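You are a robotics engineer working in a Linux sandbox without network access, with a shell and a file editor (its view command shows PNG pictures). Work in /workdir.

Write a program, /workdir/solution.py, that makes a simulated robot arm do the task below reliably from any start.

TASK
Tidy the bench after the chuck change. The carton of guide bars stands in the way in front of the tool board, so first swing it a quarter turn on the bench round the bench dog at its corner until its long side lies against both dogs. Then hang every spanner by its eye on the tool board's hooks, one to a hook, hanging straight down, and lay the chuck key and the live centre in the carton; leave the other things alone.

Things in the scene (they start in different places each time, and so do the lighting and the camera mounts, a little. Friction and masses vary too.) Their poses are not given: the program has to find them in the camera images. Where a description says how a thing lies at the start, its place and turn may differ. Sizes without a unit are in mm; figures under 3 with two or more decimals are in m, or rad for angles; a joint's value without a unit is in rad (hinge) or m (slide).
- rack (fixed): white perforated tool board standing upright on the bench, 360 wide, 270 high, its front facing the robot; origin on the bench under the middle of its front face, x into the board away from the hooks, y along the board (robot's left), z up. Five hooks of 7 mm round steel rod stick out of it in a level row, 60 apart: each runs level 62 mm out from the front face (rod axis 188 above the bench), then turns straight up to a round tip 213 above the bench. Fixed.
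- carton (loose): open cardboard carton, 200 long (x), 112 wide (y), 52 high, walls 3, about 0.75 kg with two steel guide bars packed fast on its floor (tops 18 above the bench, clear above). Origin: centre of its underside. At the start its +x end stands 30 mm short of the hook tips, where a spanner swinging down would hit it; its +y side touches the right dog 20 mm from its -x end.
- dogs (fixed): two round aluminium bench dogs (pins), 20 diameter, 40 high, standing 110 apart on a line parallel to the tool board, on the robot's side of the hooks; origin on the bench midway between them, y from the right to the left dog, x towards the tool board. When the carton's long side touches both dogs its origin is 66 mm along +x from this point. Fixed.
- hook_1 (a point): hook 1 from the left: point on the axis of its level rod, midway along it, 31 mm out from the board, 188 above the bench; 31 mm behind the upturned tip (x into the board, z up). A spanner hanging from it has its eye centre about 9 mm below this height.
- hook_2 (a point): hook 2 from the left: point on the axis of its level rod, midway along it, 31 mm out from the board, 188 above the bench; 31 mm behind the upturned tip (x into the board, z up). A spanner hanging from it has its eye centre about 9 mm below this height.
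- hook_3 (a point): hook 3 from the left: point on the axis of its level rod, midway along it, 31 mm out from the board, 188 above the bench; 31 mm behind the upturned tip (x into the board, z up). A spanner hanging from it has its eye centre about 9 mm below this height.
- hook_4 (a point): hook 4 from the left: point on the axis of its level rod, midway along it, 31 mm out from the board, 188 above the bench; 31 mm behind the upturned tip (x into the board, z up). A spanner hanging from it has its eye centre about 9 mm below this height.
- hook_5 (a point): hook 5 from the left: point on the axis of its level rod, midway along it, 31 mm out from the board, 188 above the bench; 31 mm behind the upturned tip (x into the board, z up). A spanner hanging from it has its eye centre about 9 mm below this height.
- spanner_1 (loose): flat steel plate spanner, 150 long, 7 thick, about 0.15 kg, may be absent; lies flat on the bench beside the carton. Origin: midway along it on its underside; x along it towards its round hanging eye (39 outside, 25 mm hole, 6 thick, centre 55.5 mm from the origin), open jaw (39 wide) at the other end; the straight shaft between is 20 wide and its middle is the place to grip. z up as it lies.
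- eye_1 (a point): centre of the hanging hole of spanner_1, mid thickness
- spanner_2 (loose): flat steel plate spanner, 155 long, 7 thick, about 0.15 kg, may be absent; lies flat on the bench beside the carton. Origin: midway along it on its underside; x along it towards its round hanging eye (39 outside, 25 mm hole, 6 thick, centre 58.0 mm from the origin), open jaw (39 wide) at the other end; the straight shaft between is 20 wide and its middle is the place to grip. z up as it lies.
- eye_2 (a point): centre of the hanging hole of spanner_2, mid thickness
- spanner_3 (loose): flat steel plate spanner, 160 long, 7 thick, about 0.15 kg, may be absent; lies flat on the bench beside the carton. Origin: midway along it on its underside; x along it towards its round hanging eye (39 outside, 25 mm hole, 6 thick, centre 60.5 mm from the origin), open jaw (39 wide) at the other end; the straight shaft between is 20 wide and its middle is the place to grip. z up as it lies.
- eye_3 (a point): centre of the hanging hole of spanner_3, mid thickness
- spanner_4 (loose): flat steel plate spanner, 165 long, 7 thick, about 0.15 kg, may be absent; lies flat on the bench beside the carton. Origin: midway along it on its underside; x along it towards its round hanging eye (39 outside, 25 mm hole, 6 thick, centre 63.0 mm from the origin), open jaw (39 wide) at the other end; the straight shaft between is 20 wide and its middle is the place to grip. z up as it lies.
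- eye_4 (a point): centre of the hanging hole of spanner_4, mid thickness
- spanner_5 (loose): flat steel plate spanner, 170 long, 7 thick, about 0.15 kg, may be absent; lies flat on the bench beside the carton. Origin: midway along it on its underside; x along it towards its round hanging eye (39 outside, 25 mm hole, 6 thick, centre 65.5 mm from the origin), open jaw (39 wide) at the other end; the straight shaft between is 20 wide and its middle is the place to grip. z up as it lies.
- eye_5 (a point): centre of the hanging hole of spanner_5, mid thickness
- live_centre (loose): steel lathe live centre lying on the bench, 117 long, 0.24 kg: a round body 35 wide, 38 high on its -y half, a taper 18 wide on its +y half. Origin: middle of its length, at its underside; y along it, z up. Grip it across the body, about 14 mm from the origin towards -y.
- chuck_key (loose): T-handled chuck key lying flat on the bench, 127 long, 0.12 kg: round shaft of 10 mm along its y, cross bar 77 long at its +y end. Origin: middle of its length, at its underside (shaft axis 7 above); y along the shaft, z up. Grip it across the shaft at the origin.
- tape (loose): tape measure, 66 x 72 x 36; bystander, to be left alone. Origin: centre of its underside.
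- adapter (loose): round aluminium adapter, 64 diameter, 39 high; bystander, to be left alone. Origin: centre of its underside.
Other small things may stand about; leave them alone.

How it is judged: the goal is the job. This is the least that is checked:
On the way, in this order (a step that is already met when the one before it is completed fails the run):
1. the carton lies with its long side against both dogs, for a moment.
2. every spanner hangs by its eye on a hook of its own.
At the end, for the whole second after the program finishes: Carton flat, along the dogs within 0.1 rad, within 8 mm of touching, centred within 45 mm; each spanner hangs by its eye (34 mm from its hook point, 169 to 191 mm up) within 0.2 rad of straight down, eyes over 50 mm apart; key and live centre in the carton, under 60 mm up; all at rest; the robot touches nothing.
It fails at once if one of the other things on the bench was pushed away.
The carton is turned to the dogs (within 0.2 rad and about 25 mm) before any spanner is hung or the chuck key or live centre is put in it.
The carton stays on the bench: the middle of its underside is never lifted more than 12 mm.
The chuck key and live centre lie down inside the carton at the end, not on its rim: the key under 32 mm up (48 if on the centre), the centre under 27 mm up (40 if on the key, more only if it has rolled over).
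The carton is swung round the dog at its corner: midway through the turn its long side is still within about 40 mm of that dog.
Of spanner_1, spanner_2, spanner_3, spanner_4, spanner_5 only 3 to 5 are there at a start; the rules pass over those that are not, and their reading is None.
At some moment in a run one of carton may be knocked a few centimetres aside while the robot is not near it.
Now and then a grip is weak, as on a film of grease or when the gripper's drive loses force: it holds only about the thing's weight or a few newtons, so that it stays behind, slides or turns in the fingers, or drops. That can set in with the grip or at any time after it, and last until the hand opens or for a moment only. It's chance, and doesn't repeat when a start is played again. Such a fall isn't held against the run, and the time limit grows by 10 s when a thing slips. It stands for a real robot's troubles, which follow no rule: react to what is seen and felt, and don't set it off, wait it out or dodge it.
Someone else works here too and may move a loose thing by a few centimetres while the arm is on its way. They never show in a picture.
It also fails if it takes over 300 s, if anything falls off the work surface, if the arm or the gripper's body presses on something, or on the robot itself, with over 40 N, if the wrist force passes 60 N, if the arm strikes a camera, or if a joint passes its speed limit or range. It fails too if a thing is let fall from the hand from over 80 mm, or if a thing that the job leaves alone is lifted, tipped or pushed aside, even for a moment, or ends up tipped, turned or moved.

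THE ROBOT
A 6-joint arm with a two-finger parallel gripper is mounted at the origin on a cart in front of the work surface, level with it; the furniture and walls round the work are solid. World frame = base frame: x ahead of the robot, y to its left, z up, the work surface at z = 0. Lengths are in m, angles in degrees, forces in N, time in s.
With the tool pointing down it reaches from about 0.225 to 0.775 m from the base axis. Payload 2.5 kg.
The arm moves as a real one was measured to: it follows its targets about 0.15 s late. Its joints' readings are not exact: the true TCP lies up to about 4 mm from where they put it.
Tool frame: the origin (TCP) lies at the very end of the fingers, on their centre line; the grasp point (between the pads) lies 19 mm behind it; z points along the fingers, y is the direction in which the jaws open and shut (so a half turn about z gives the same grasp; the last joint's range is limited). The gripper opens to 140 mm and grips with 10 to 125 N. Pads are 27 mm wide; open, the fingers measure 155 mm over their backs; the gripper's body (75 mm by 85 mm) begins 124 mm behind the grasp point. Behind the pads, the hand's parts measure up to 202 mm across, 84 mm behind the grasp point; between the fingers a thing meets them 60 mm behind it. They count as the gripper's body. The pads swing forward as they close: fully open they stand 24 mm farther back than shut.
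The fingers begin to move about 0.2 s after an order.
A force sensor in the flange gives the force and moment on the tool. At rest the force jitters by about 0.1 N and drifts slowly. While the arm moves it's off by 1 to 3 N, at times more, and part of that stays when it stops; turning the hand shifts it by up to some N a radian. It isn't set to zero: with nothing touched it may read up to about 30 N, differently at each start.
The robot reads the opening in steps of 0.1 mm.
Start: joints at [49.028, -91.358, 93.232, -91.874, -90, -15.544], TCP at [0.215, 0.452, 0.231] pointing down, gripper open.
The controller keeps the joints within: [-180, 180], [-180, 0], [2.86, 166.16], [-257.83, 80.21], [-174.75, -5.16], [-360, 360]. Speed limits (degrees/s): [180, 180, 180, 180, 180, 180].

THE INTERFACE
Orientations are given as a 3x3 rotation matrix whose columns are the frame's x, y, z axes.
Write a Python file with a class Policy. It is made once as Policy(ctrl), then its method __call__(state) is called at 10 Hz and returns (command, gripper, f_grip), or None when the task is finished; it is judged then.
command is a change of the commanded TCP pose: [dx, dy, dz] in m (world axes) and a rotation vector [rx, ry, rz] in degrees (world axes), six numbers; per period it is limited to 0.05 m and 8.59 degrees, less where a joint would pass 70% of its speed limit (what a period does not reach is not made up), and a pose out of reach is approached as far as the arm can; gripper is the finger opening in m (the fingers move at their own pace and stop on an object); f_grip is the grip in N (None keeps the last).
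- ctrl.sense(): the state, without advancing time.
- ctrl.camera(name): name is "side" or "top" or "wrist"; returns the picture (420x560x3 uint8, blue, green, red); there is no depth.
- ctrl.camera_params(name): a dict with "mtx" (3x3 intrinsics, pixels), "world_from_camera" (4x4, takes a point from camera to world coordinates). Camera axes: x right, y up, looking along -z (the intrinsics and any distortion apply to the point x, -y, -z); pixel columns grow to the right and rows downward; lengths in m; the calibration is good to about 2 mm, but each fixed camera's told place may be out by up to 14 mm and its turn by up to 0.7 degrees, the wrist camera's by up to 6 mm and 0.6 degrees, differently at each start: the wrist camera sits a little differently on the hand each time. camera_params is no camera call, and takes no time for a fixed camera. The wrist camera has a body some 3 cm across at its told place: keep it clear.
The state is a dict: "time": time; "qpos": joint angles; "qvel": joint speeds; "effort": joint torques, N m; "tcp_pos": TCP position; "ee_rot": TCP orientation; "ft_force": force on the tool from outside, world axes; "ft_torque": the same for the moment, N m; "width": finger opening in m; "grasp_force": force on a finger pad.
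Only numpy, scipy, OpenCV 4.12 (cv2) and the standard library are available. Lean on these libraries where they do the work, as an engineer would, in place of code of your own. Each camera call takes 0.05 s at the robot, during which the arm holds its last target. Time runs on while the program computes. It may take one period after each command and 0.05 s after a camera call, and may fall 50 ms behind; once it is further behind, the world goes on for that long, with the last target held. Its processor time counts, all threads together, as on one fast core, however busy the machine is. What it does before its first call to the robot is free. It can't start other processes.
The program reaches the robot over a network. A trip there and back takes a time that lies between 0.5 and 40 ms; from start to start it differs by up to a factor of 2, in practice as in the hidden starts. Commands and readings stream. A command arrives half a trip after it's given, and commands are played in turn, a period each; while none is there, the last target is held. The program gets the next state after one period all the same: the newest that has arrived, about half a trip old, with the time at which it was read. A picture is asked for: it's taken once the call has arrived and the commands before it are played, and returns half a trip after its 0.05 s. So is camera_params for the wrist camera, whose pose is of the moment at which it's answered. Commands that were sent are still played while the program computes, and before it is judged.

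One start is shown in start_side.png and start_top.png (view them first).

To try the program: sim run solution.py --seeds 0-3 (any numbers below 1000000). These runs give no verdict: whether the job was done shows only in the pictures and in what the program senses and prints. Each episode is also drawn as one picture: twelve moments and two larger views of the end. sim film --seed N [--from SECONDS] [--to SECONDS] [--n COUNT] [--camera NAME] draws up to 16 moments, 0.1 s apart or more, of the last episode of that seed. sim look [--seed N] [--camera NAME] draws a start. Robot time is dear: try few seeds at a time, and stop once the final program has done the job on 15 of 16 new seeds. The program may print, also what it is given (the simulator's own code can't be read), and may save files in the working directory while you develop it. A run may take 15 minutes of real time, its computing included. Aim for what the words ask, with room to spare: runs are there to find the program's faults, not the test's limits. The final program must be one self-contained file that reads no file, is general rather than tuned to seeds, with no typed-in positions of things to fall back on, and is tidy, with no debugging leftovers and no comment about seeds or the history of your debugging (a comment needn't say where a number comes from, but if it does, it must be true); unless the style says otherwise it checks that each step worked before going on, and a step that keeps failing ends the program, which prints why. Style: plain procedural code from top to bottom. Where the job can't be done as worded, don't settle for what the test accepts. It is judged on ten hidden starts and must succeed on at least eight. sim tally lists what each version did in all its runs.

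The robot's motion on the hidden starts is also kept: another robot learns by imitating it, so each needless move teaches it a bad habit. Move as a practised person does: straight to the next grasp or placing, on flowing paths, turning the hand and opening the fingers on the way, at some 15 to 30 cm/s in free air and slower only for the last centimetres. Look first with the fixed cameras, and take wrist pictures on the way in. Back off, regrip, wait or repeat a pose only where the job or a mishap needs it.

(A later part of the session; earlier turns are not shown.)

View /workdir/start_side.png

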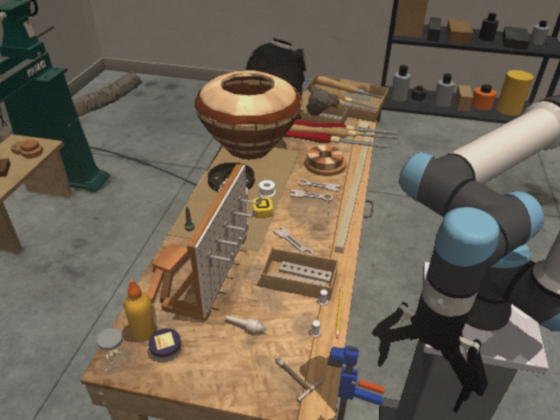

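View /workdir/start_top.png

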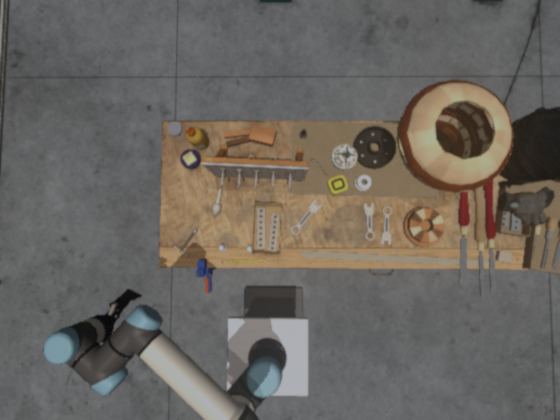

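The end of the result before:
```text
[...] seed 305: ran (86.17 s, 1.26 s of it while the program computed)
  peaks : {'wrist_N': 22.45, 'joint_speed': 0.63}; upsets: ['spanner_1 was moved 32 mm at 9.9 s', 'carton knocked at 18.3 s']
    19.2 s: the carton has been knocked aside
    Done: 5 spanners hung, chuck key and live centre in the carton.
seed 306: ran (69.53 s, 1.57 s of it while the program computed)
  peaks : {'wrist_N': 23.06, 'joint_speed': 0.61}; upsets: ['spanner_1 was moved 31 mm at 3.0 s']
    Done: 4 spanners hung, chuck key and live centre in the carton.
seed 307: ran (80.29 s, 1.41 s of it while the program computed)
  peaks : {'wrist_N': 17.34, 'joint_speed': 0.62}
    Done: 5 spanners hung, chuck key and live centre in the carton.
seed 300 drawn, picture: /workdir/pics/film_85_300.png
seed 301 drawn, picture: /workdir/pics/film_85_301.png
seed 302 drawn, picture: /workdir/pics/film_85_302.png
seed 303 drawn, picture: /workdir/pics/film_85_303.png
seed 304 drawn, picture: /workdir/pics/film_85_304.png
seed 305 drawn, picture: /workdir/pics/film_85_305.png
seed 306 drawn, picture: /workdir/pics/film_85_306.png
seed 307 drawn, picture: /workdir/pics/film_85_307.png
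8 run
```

```bash
cd /workdir && cat > ends.py <<'P'
import cv2,glob,sys,numpy as np
rows=[]
for s in range(int(sys.argv[1]),int(sys.argv[2])+1):
    im=cv2.imread(sorted(glob.glob(f'pics/film_*_{s}.png'))[-1])
    w=im[675:1125,0:600]; t=cv2.resize(im[780:1005,760:1060],(600,450),interpolation=cv2.INTER_CUBIC); sd=cv2.resize(im[510:660,970:1110],(420,450),interpolation=cv2.INTER_CUBIC)
    r=np.hstack([w,t,sd]); cv2.putText(r,str(s),(610,30),0,1,(0,0,255),2); rows.append(r)
cv2.imwrite(sys.argv[3],np.vstack(rows))
P
python3 ends.py 300 303 pics/a.png; python3 ends.py 304 307 pics/b.png
```

View /workdir/pics/a.png

View /workdir/pics/b.png

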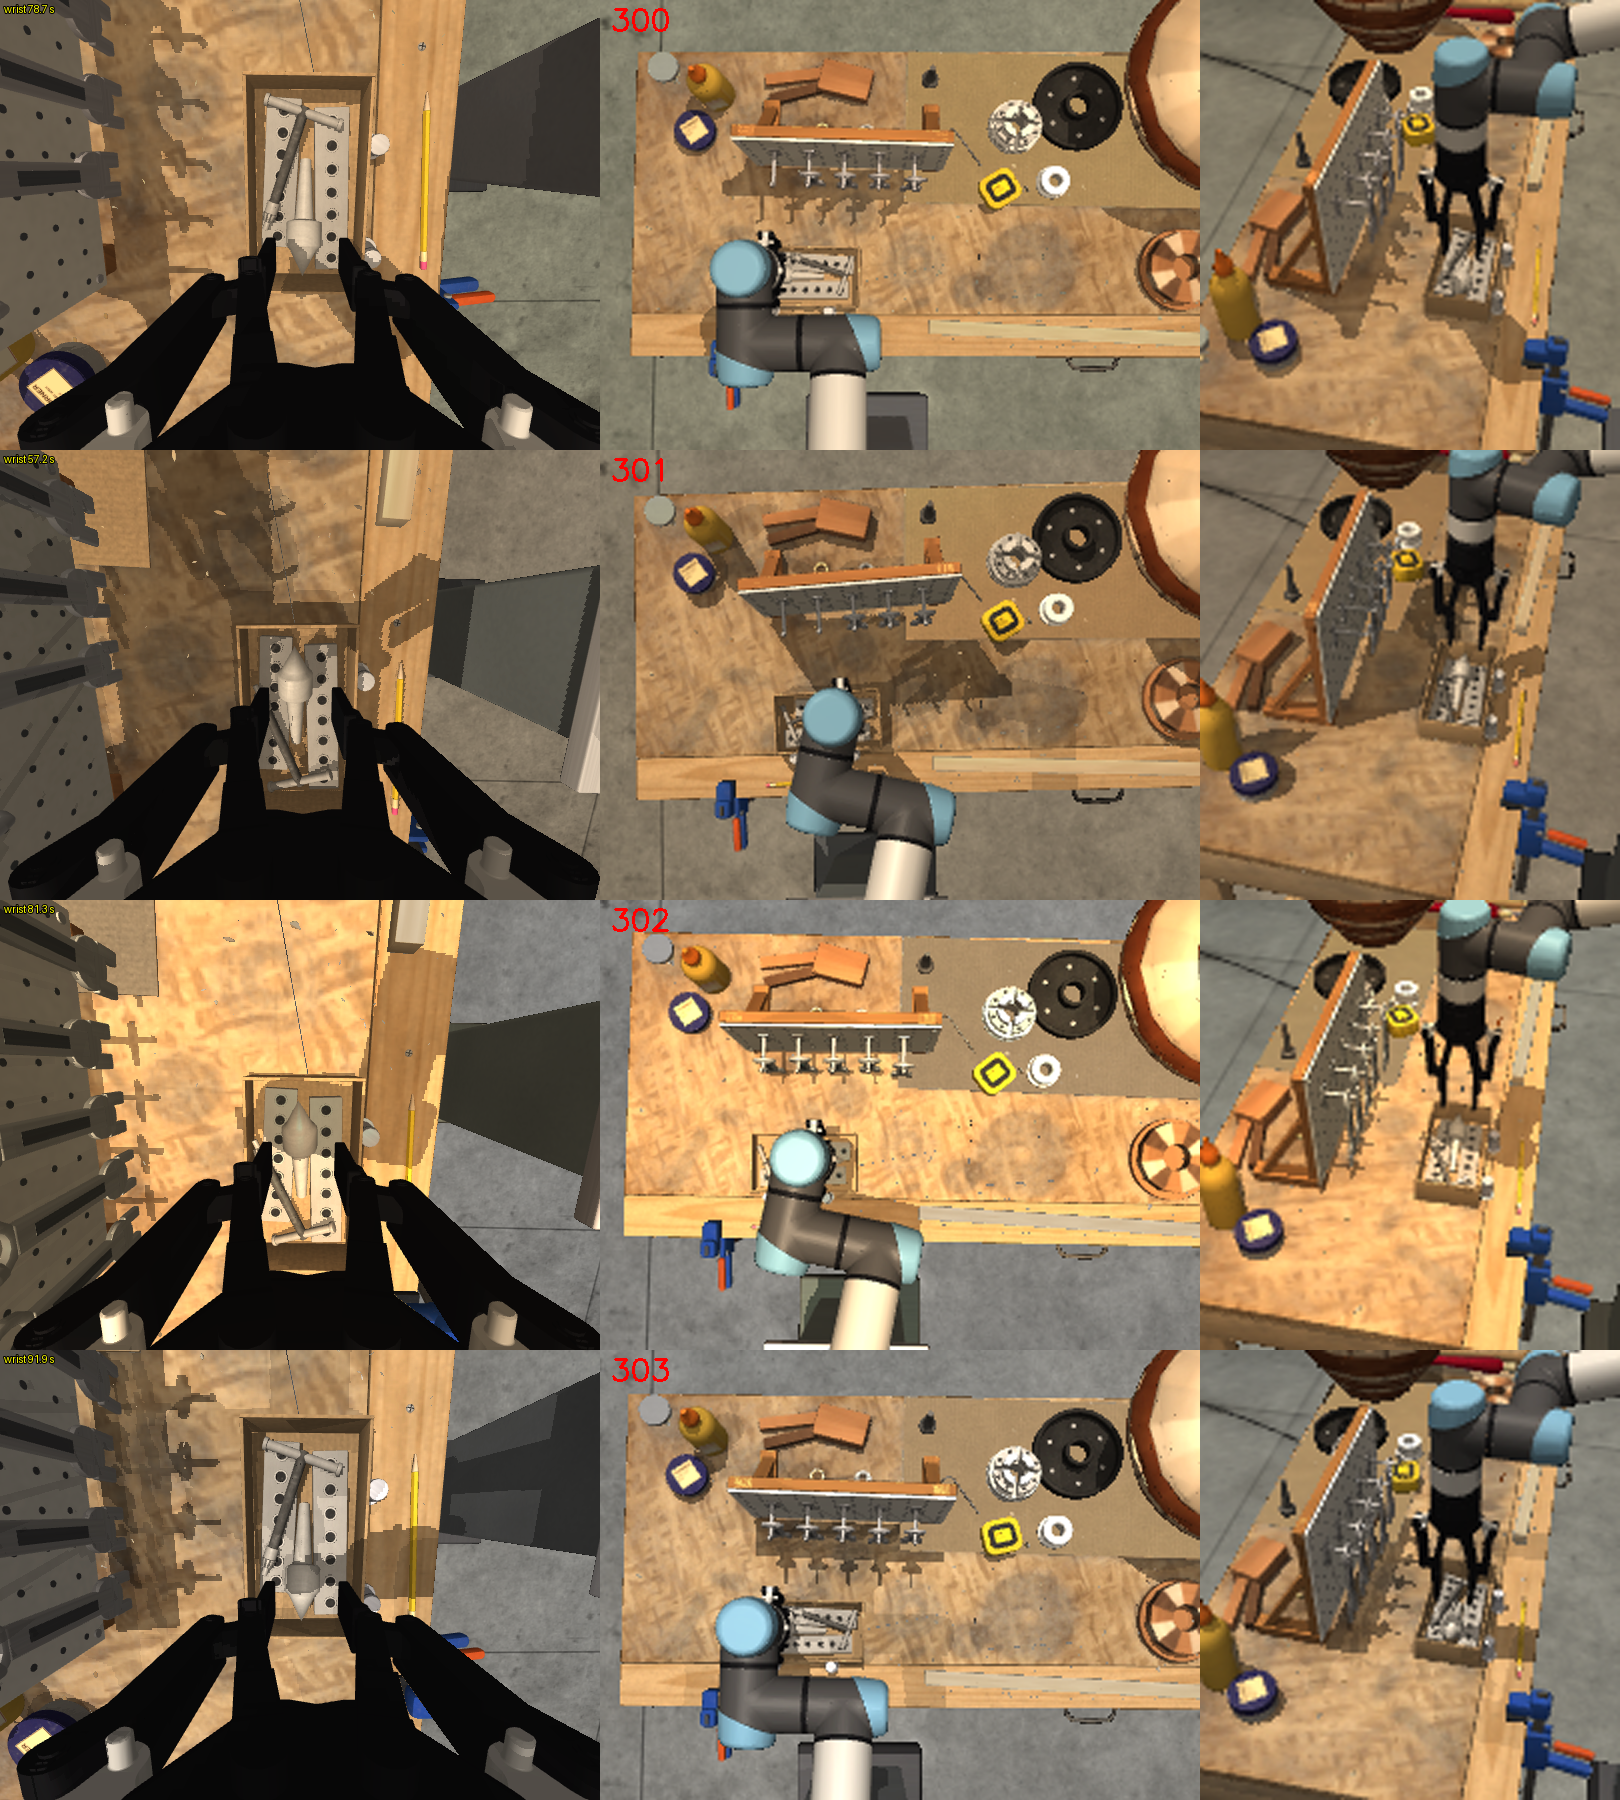

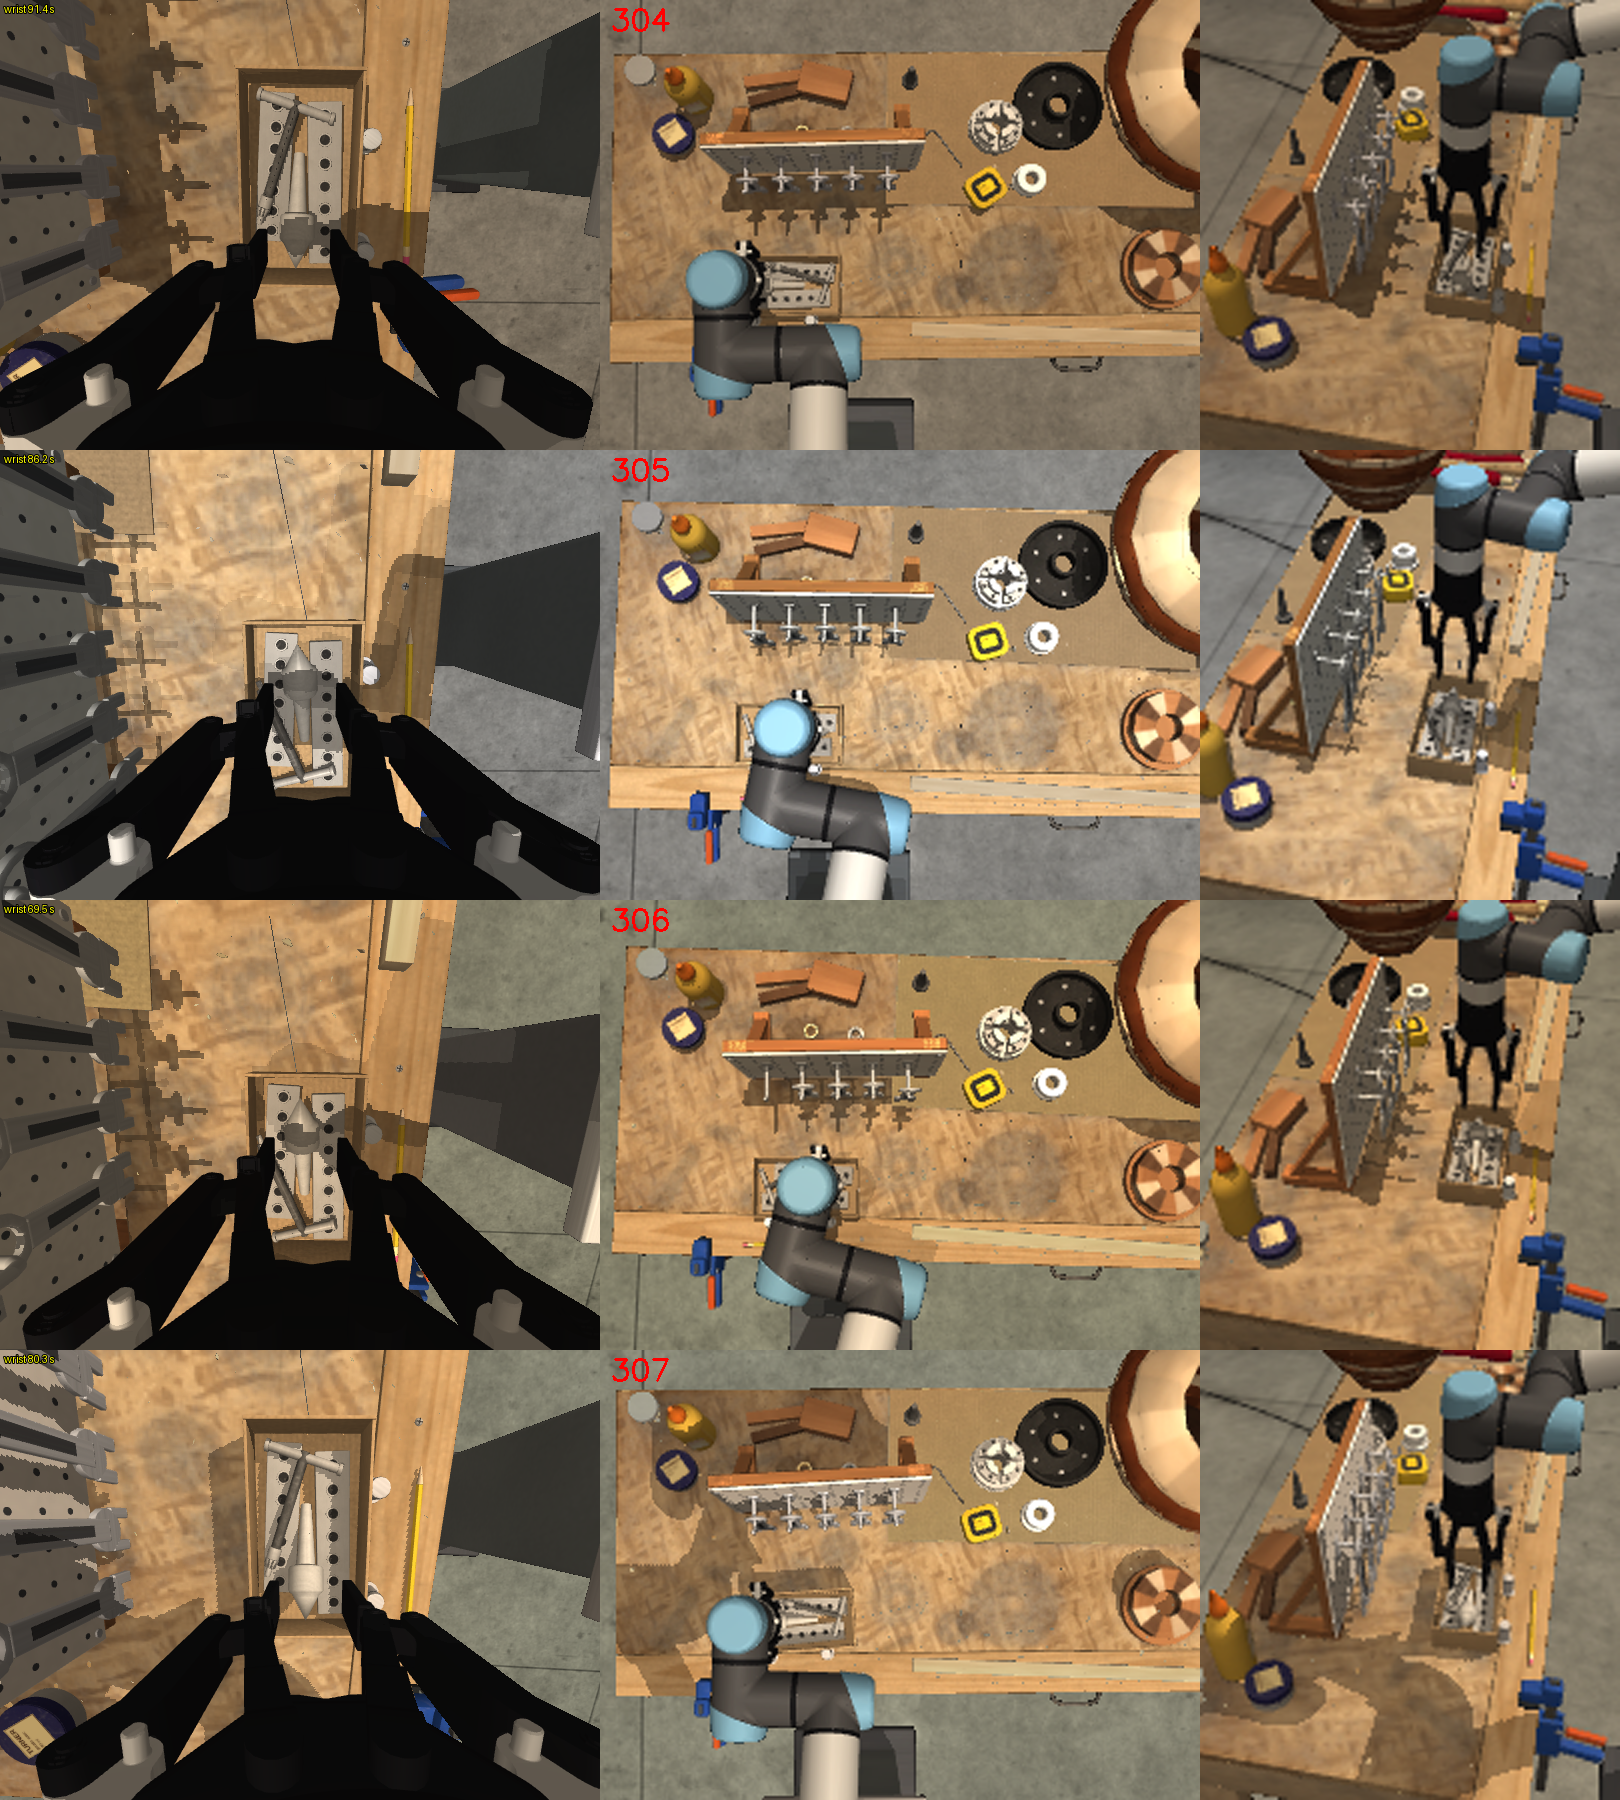

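```bash
cd /workdir && sim run solution.py --seeds 308-315 | sed 's/(forces smoothed.*limit)//' | grep -v printed:; python3 ends.py 308 311 pics/a.png; python3 ends.py 312 315 pics/b.png; sim tally | tail -4; md5sum solution.py
```

View /workdir/pics/a.png

View /workdir/pics/b.png

```text
seed 308: ran (74.71 s, 1.39 s of it while the program computed)
  peaks : {'wrist_N': 21.46, 'joint_speed': 0.6}; upsets: ['spanner_1 was moved 21 mm at 3.4 s', 'carton knocked at 15.2 s']
    18.5 s: the carton has been knocked aside
    Done: 4 spanners hung, chuck key and live centre in the carton.
seed 309: ran (85.43 s, 1.8 s of it while the program computed)
  peaks : {'wrist_N': 18.3, 'joint_speed': 0.62}; upsets: ['carton knocked at 20.3 s']
    35.3 s, hanging a spanner: it slipped out of the fingers
    Done: 5 spanners hung, chuck key and live centre in the carton.
seed 310: ran (76.13 s, 1.56 s of it while the program computed)
  peaks : {'wrist_N': 21.31, 'joint_speed': 0.61}
    Done: 4 spanners hung, chuck key and live centre in the carton.
seed 311: ran (65.33 s, 1.43 s of it while the program computed)
  peaks : {'wrist_N': 19.4, 'joint_speed': 0.63}; upsets: ['carton knocked at 50.6 s']
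    Done: 3 spanners hung, chuck key and live centre in the carton.
seed 312: ran (85.94 s, 2.18 s of it while the program computed)
  peaks : {'wrist_N': 23.74, 'joint_speed': 0.63}; upsets: ['spanner_1 was moved 31 mm at 10.3 s', 'carton knocked at 12.4 s']
    24.1 s, hanging a spanner: it slipped out of the fingers
    Done: 5 spanners hung, chuck key and live centre in the carton.
seed 313: ran (83.27 s, 1.53 s of it while the program computed)
  peaks : {'wrist_N': 20.74, 'joint_speed': 0.63}; upsets: ['spanner_1 was moved 16 mm at 10.9 s', 'carton knocked at 31.1 s']
    33.2 s: the carton has been knocked aside
    Done: 4 spanners hung, chuck key and live centre in the carton.
seed 314: ran (72.58 s, 1.89 s of it while the program computed)
  peaks : {'wrist_N': 23.99, 'joint_speed': 0.61}; upsets: ['spanner_2 was moved 18 mm at 10.9 s', 'carton knocked at 35.1 s']
    23.7 s, hanging a spanner: it slipped out of the fingers
    Done: 4 spanners hung, chuck key and live centre in the carton.
seed 315: ran (79.48 s, 1.55 s of it while the program computed)
  peaks : {'wrist_N': 46.4, 'joint_speed': 0.63}; upsets: ['carton knocked at 10.8 s']
    20.8 s: the carton has been knocked aside
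    25.6 s, putting the carton back: the hand met something
    28.9 s, putting the carton back: the hand met something
    32.1 s, putting the carton back: the hand met something
    37.5 s, putting the carton back: the carton does not lie against the dogs
    Done: 3 spanners hung, chuck key and live centre in the carton.
seed 308 drawn, picture: /workdir/pics/film_93_308.png
seed 309 drawn, picture: /workdir/pics/film_93_309.png
seed 310 drawn, picture: /workdir/pics/film_93_310.png
seed 311 drawn, picture: /workdir/pics/film_93_311.png
seed 312 drawn, picture: /workdir/pics/film_93_312.png
seed 313 drawn, picture: /workdir/pics/film_93_313.png
seed 314 drawn, picture: /workdir/pics/film_93_314.png
seed 315 drawn, picture: /workdir/pics/film_93_315.png
8 run
version 24, dev.py: 2 runs, on seeds 4,207; peak wrist force 32 N, highest fall 1 mm, largest shift of a thing to be left alone 0 mm
version 25, dev.py: 1 runs, on seeds 207; peak wrist force 17 N, highest fall 1 mm, largest shift of a thing to be left alone 0 mm
version 26, dev.py: 2 runs, on seeds 290-291; peak wrist force 22 N, highest fall 2 mm, largest shift of a thing to be left alone 0 mm
version 27, solution.py as it stands: 16 runs, on seeds 300-315; peak wrist force 46 N, highest fall 8 mm, largest shift of a thing to be left alone 0 mm
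480fd8742b1c62a897deb76f6ec6a5c6  solution.py
```

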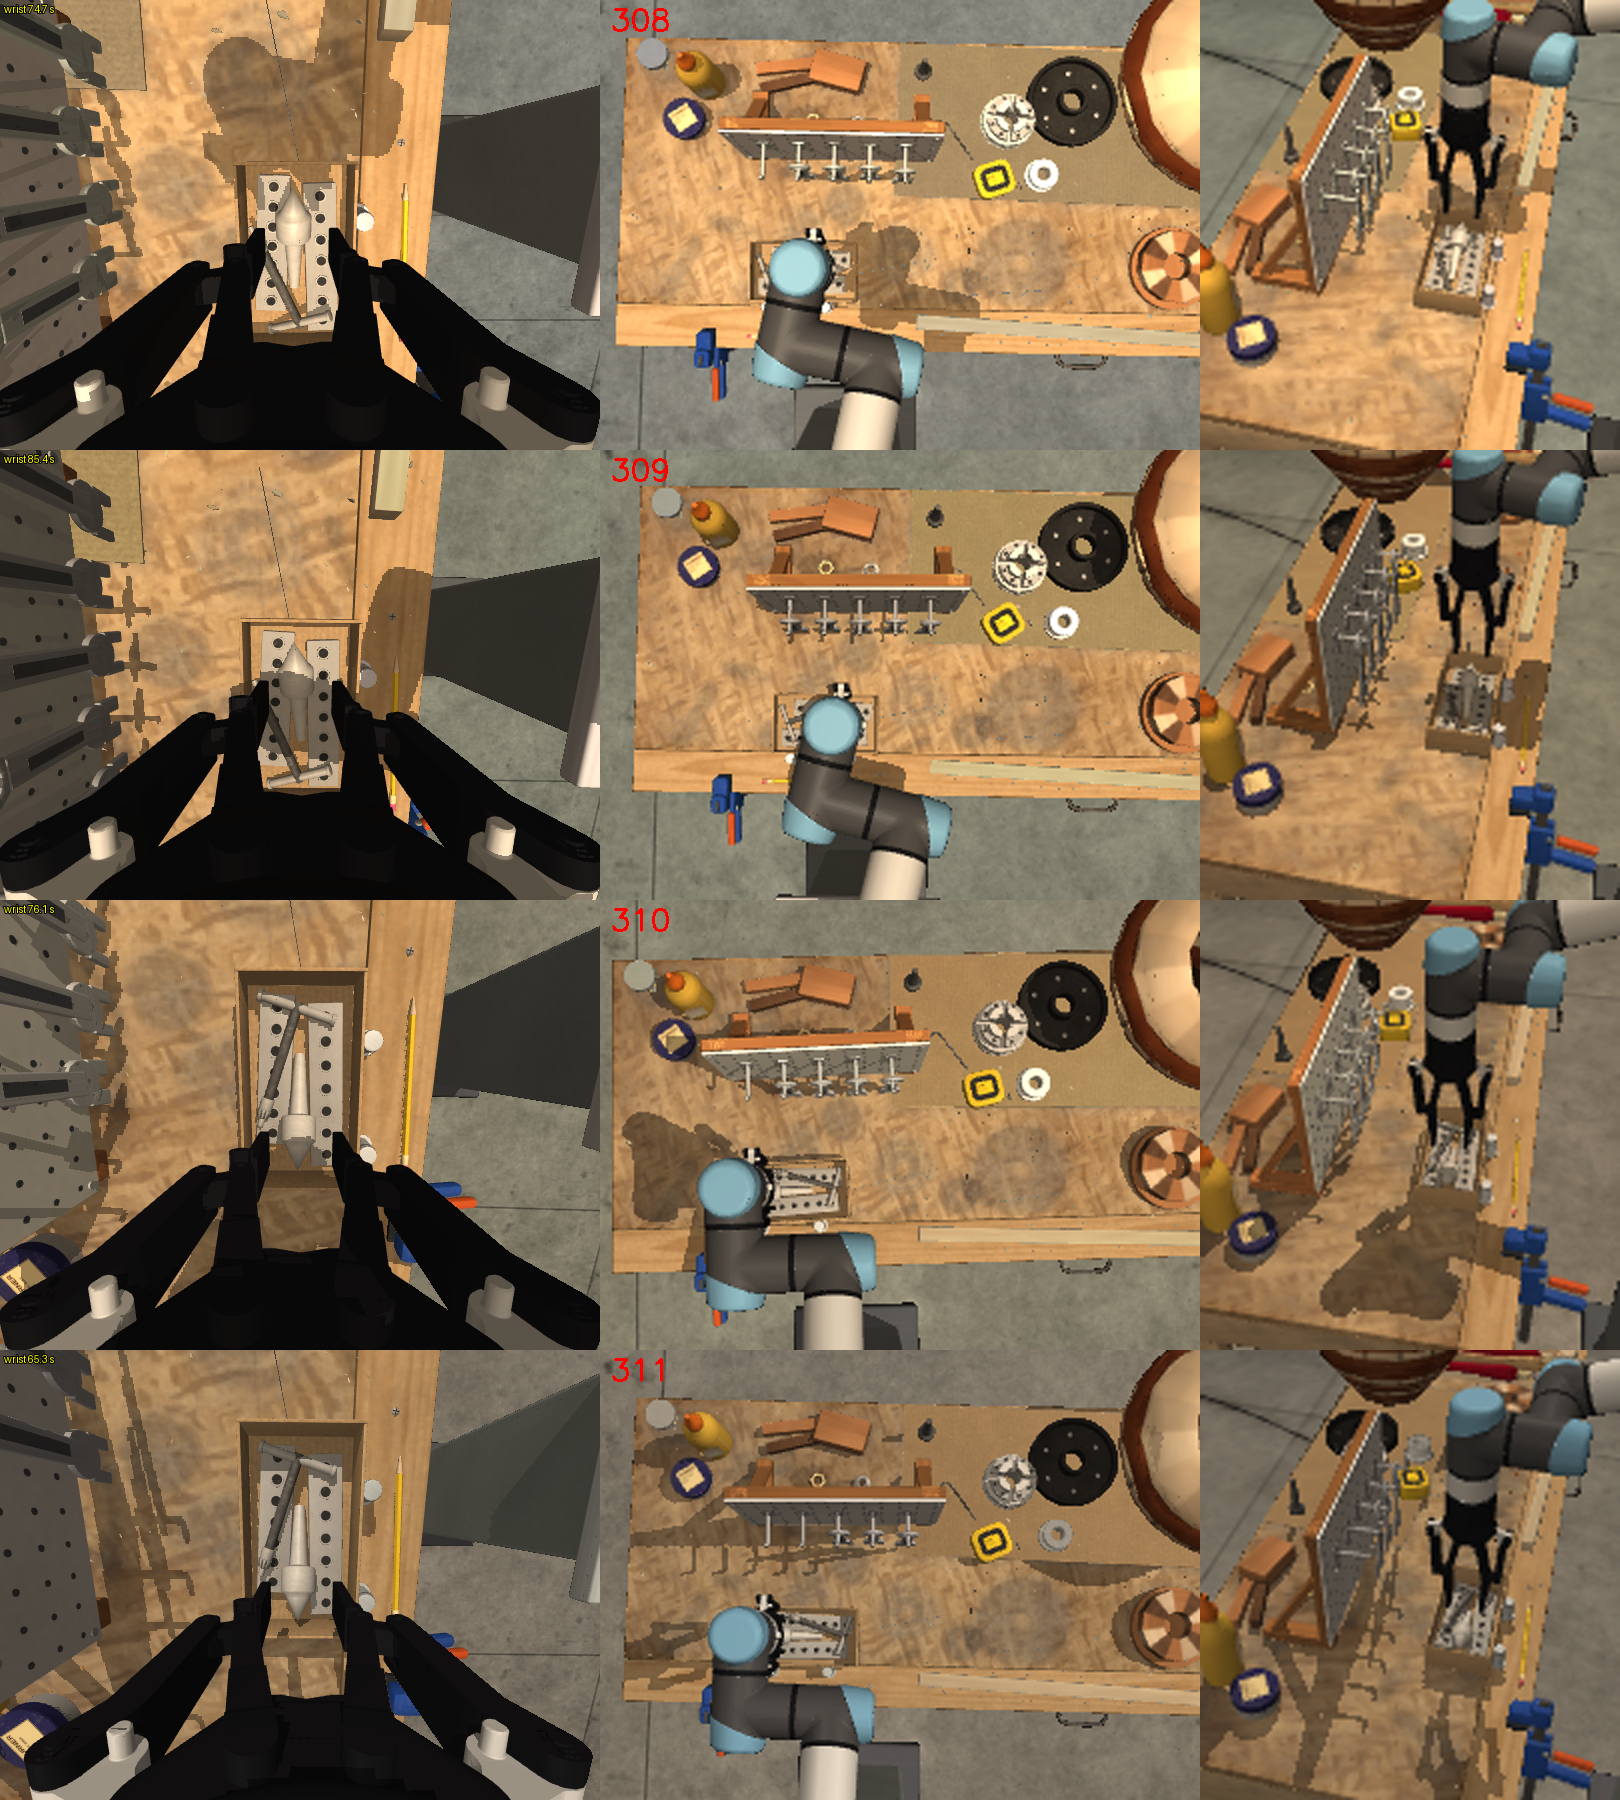

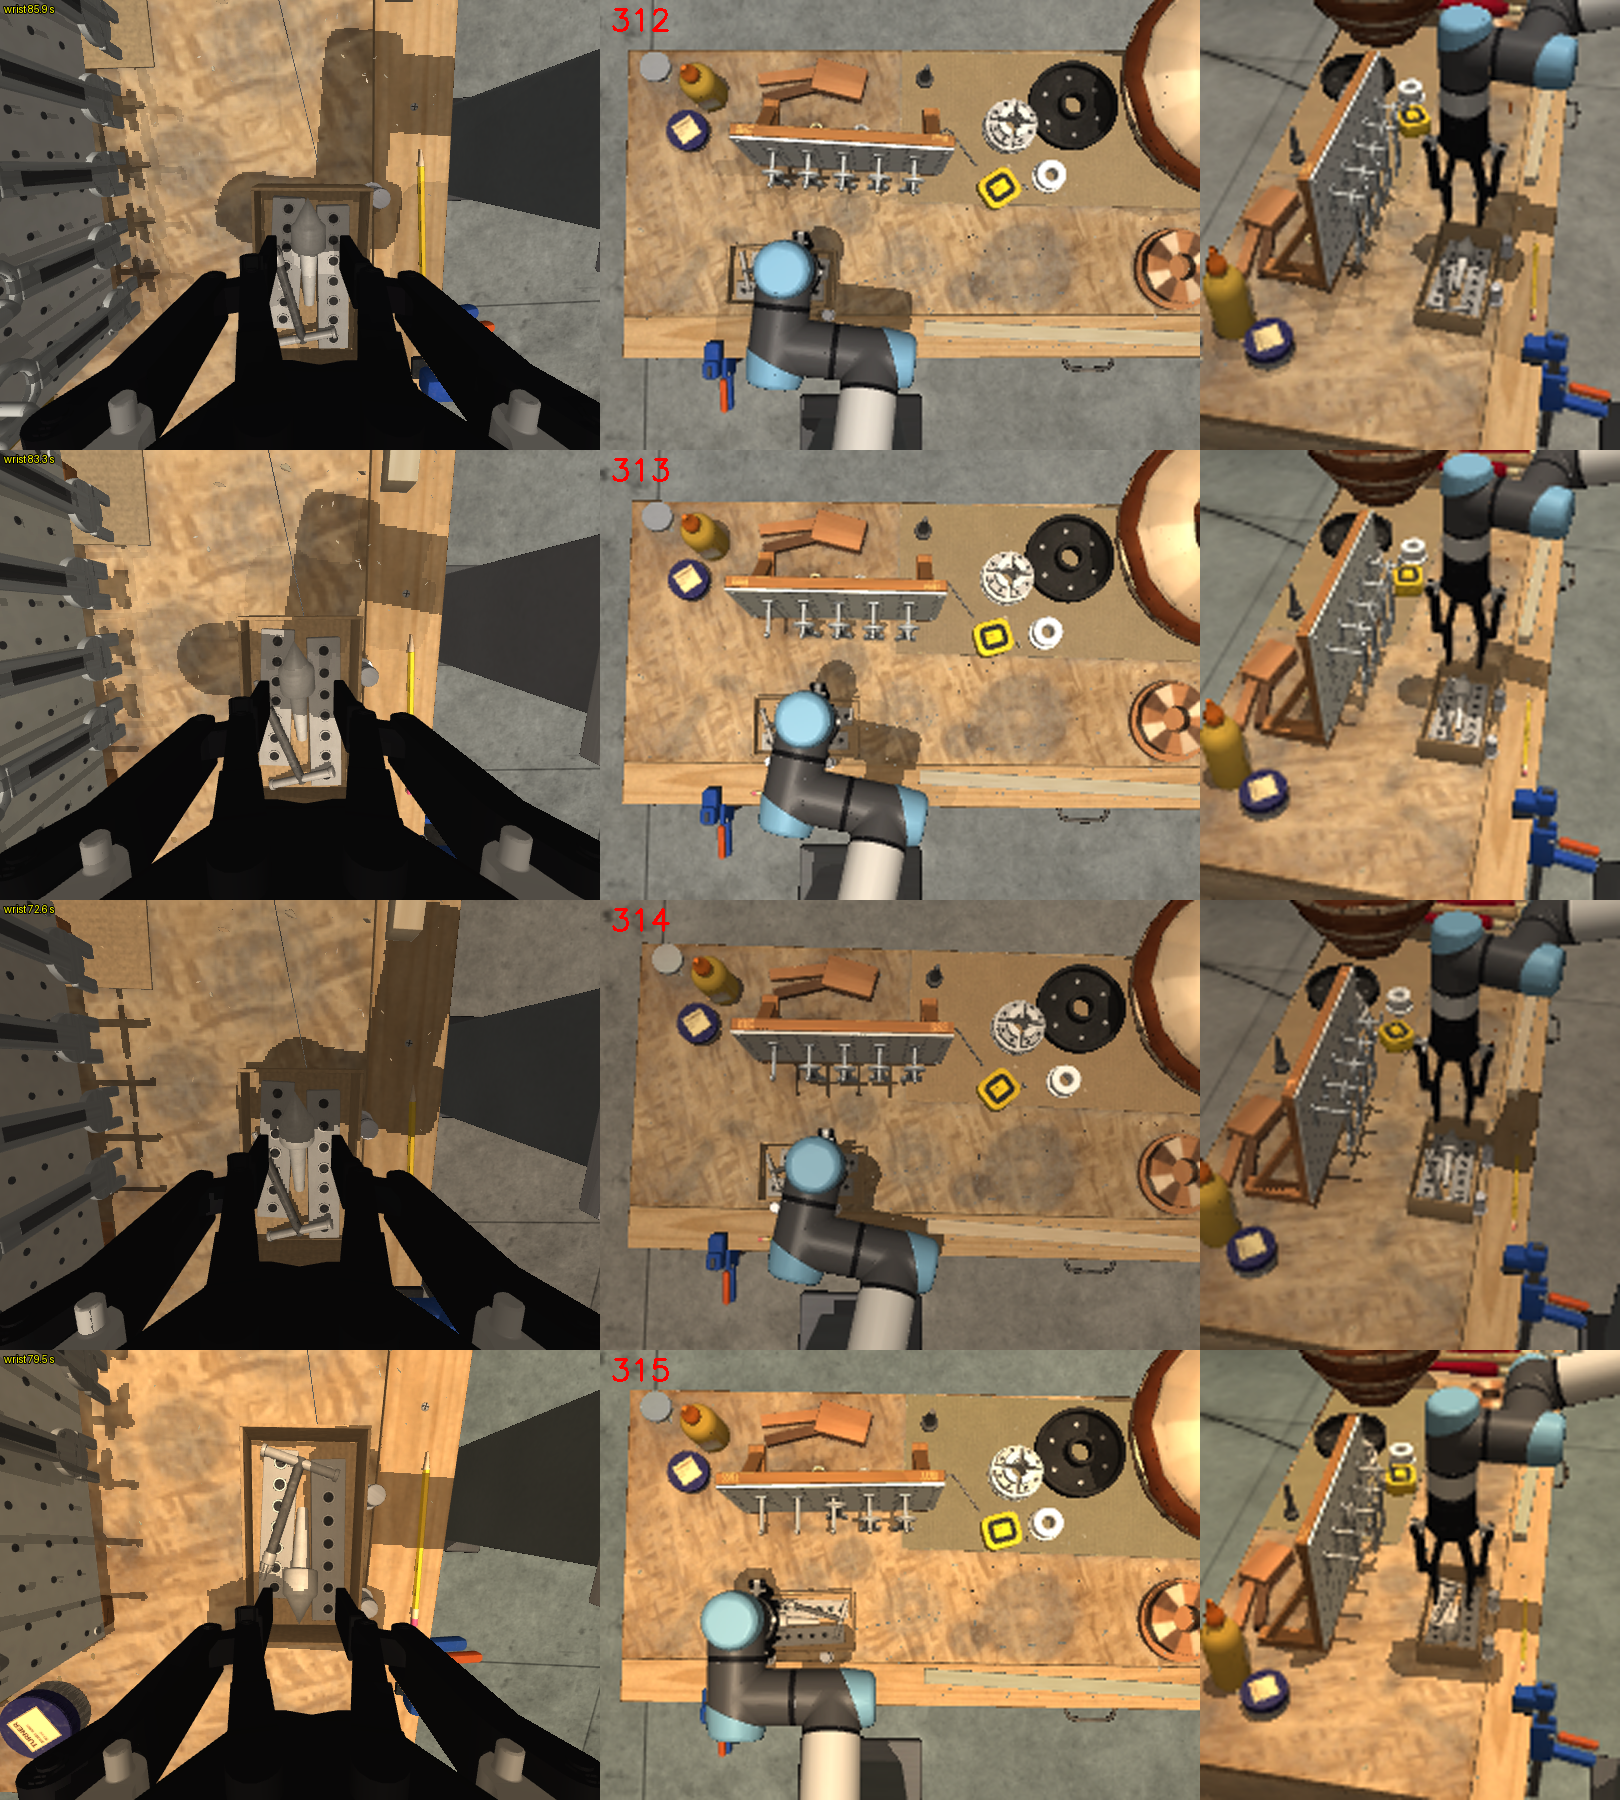

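```bash
cd /workdir && sim film --seed 315 --from 9 --to 39 --n 16 --camera top; sim film --seed 315 --from 22 --to 37 --n 16 --camera wrist;  sim film --seed 315 --from 14 --to 26 --n 16 --camera side; ls -t pics | head -4
```

```text
picture: /workdir/pics/part_2_315.png
picture: /workdir/pics/part_3_315.png
picture: /workdir/pics/part_4_315.png
part_4_315.png
part_3_315.png
part_2_315.png
b.png
```

View /workdir/pics/part_2_315.png

View /workdir/pics/part_3_315.png

View /workdir/pics/part_4_315.png

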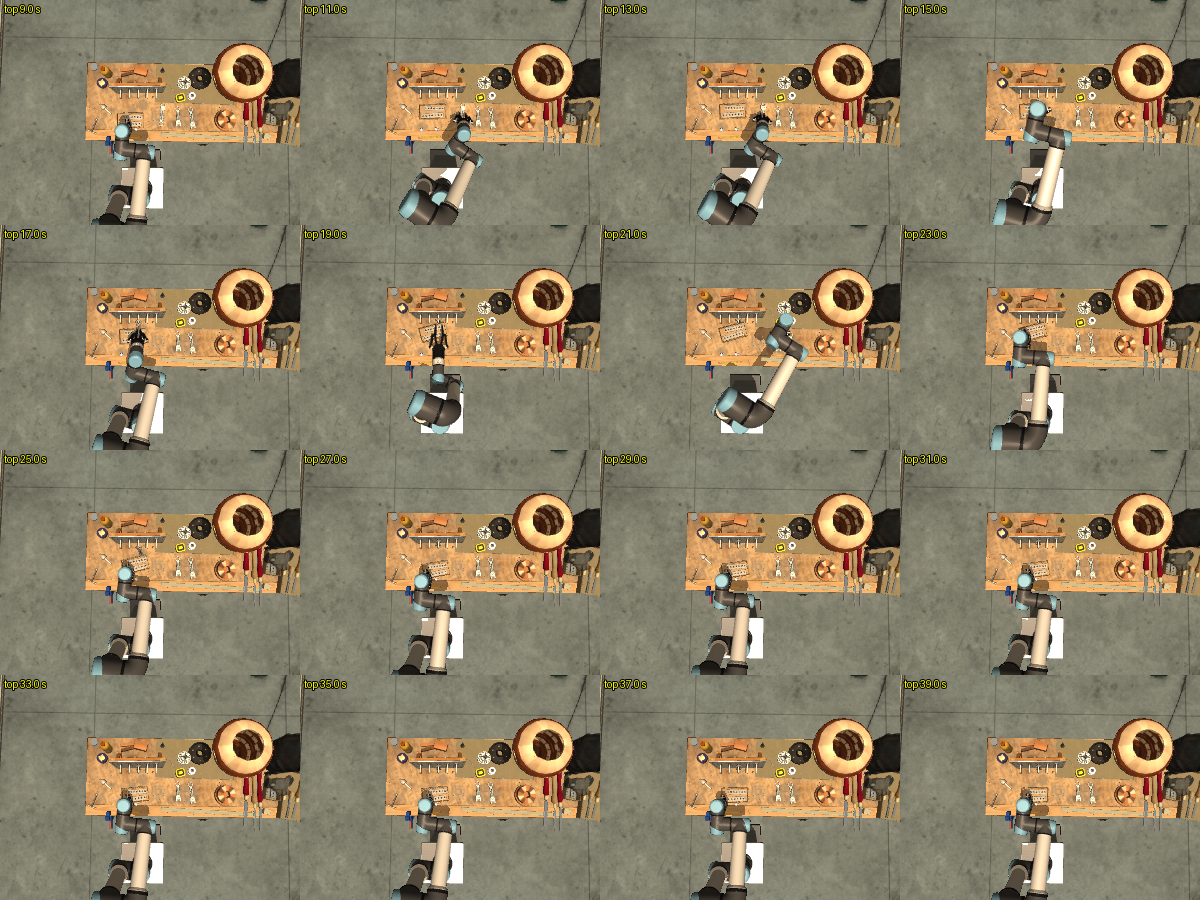

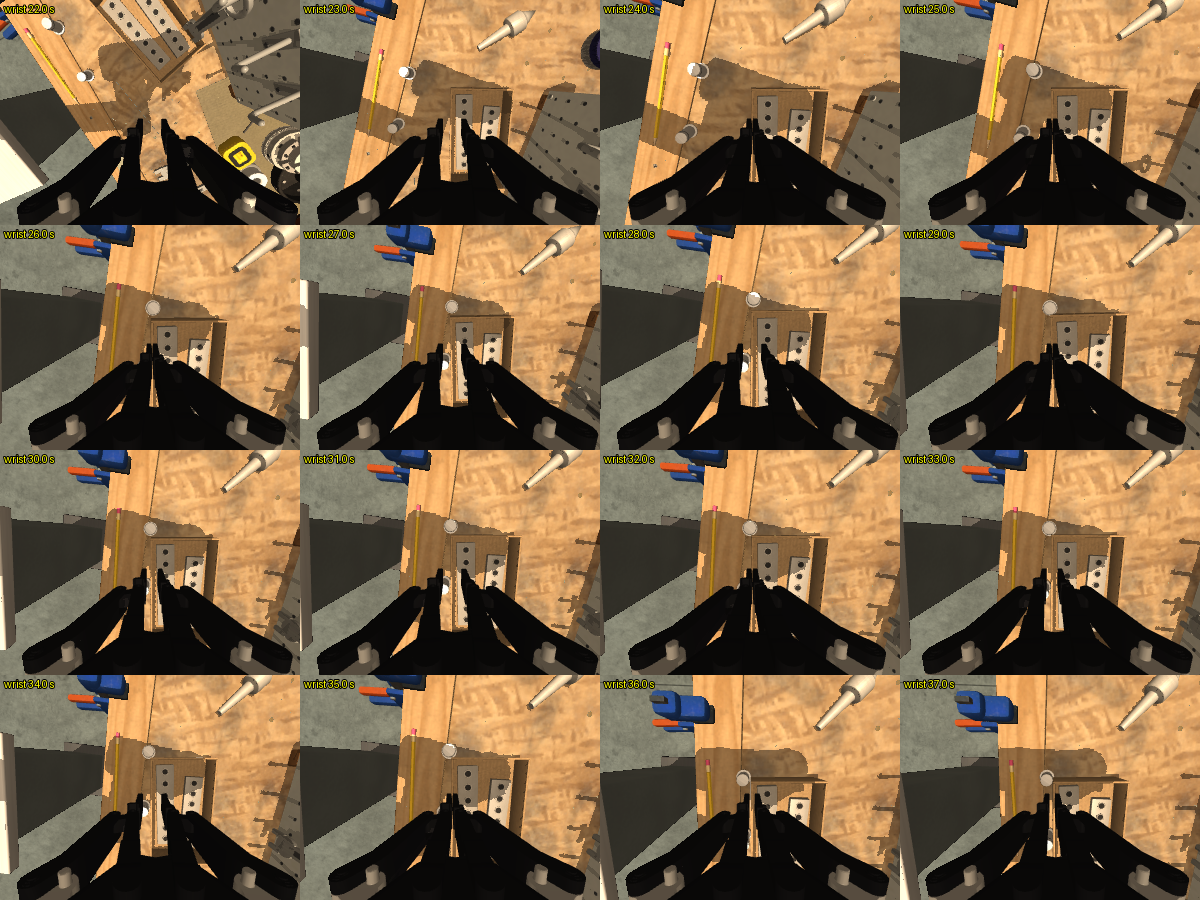

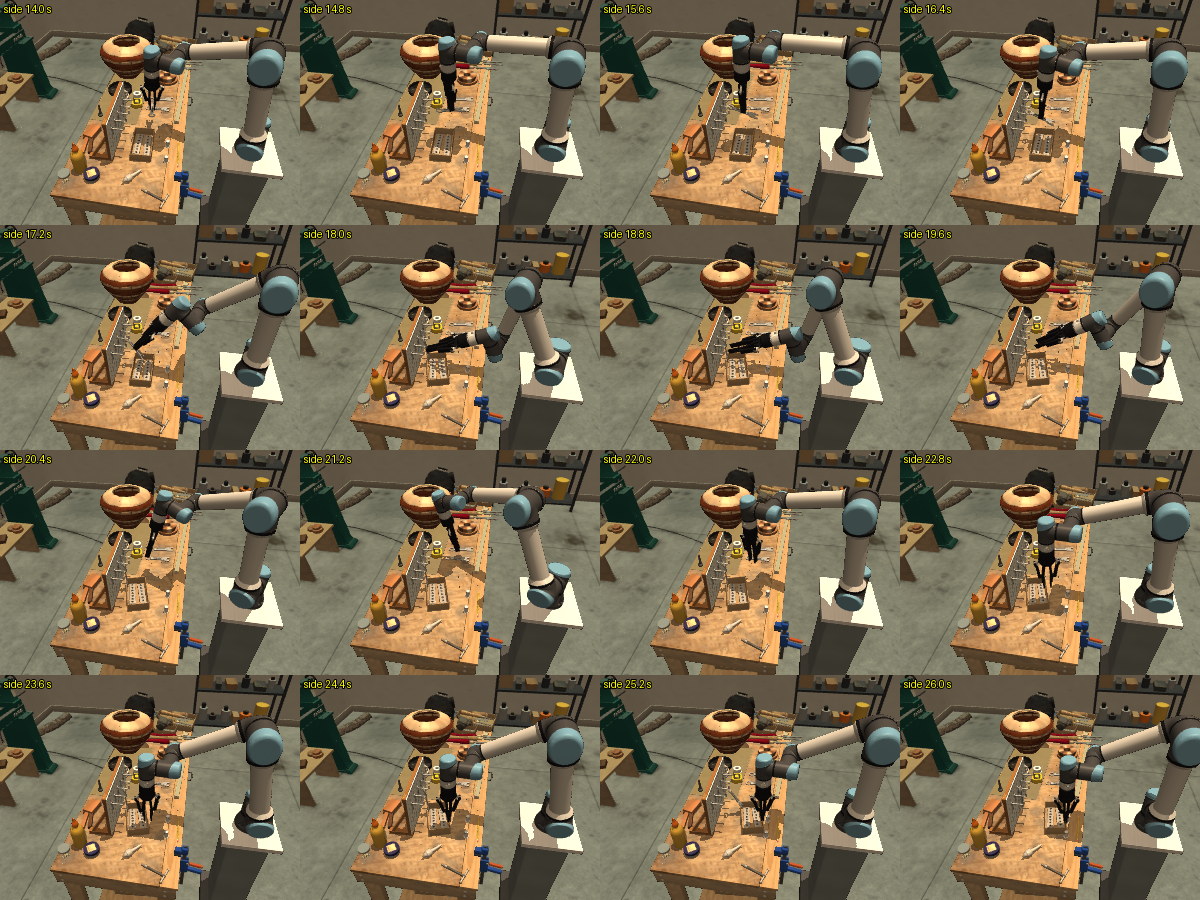

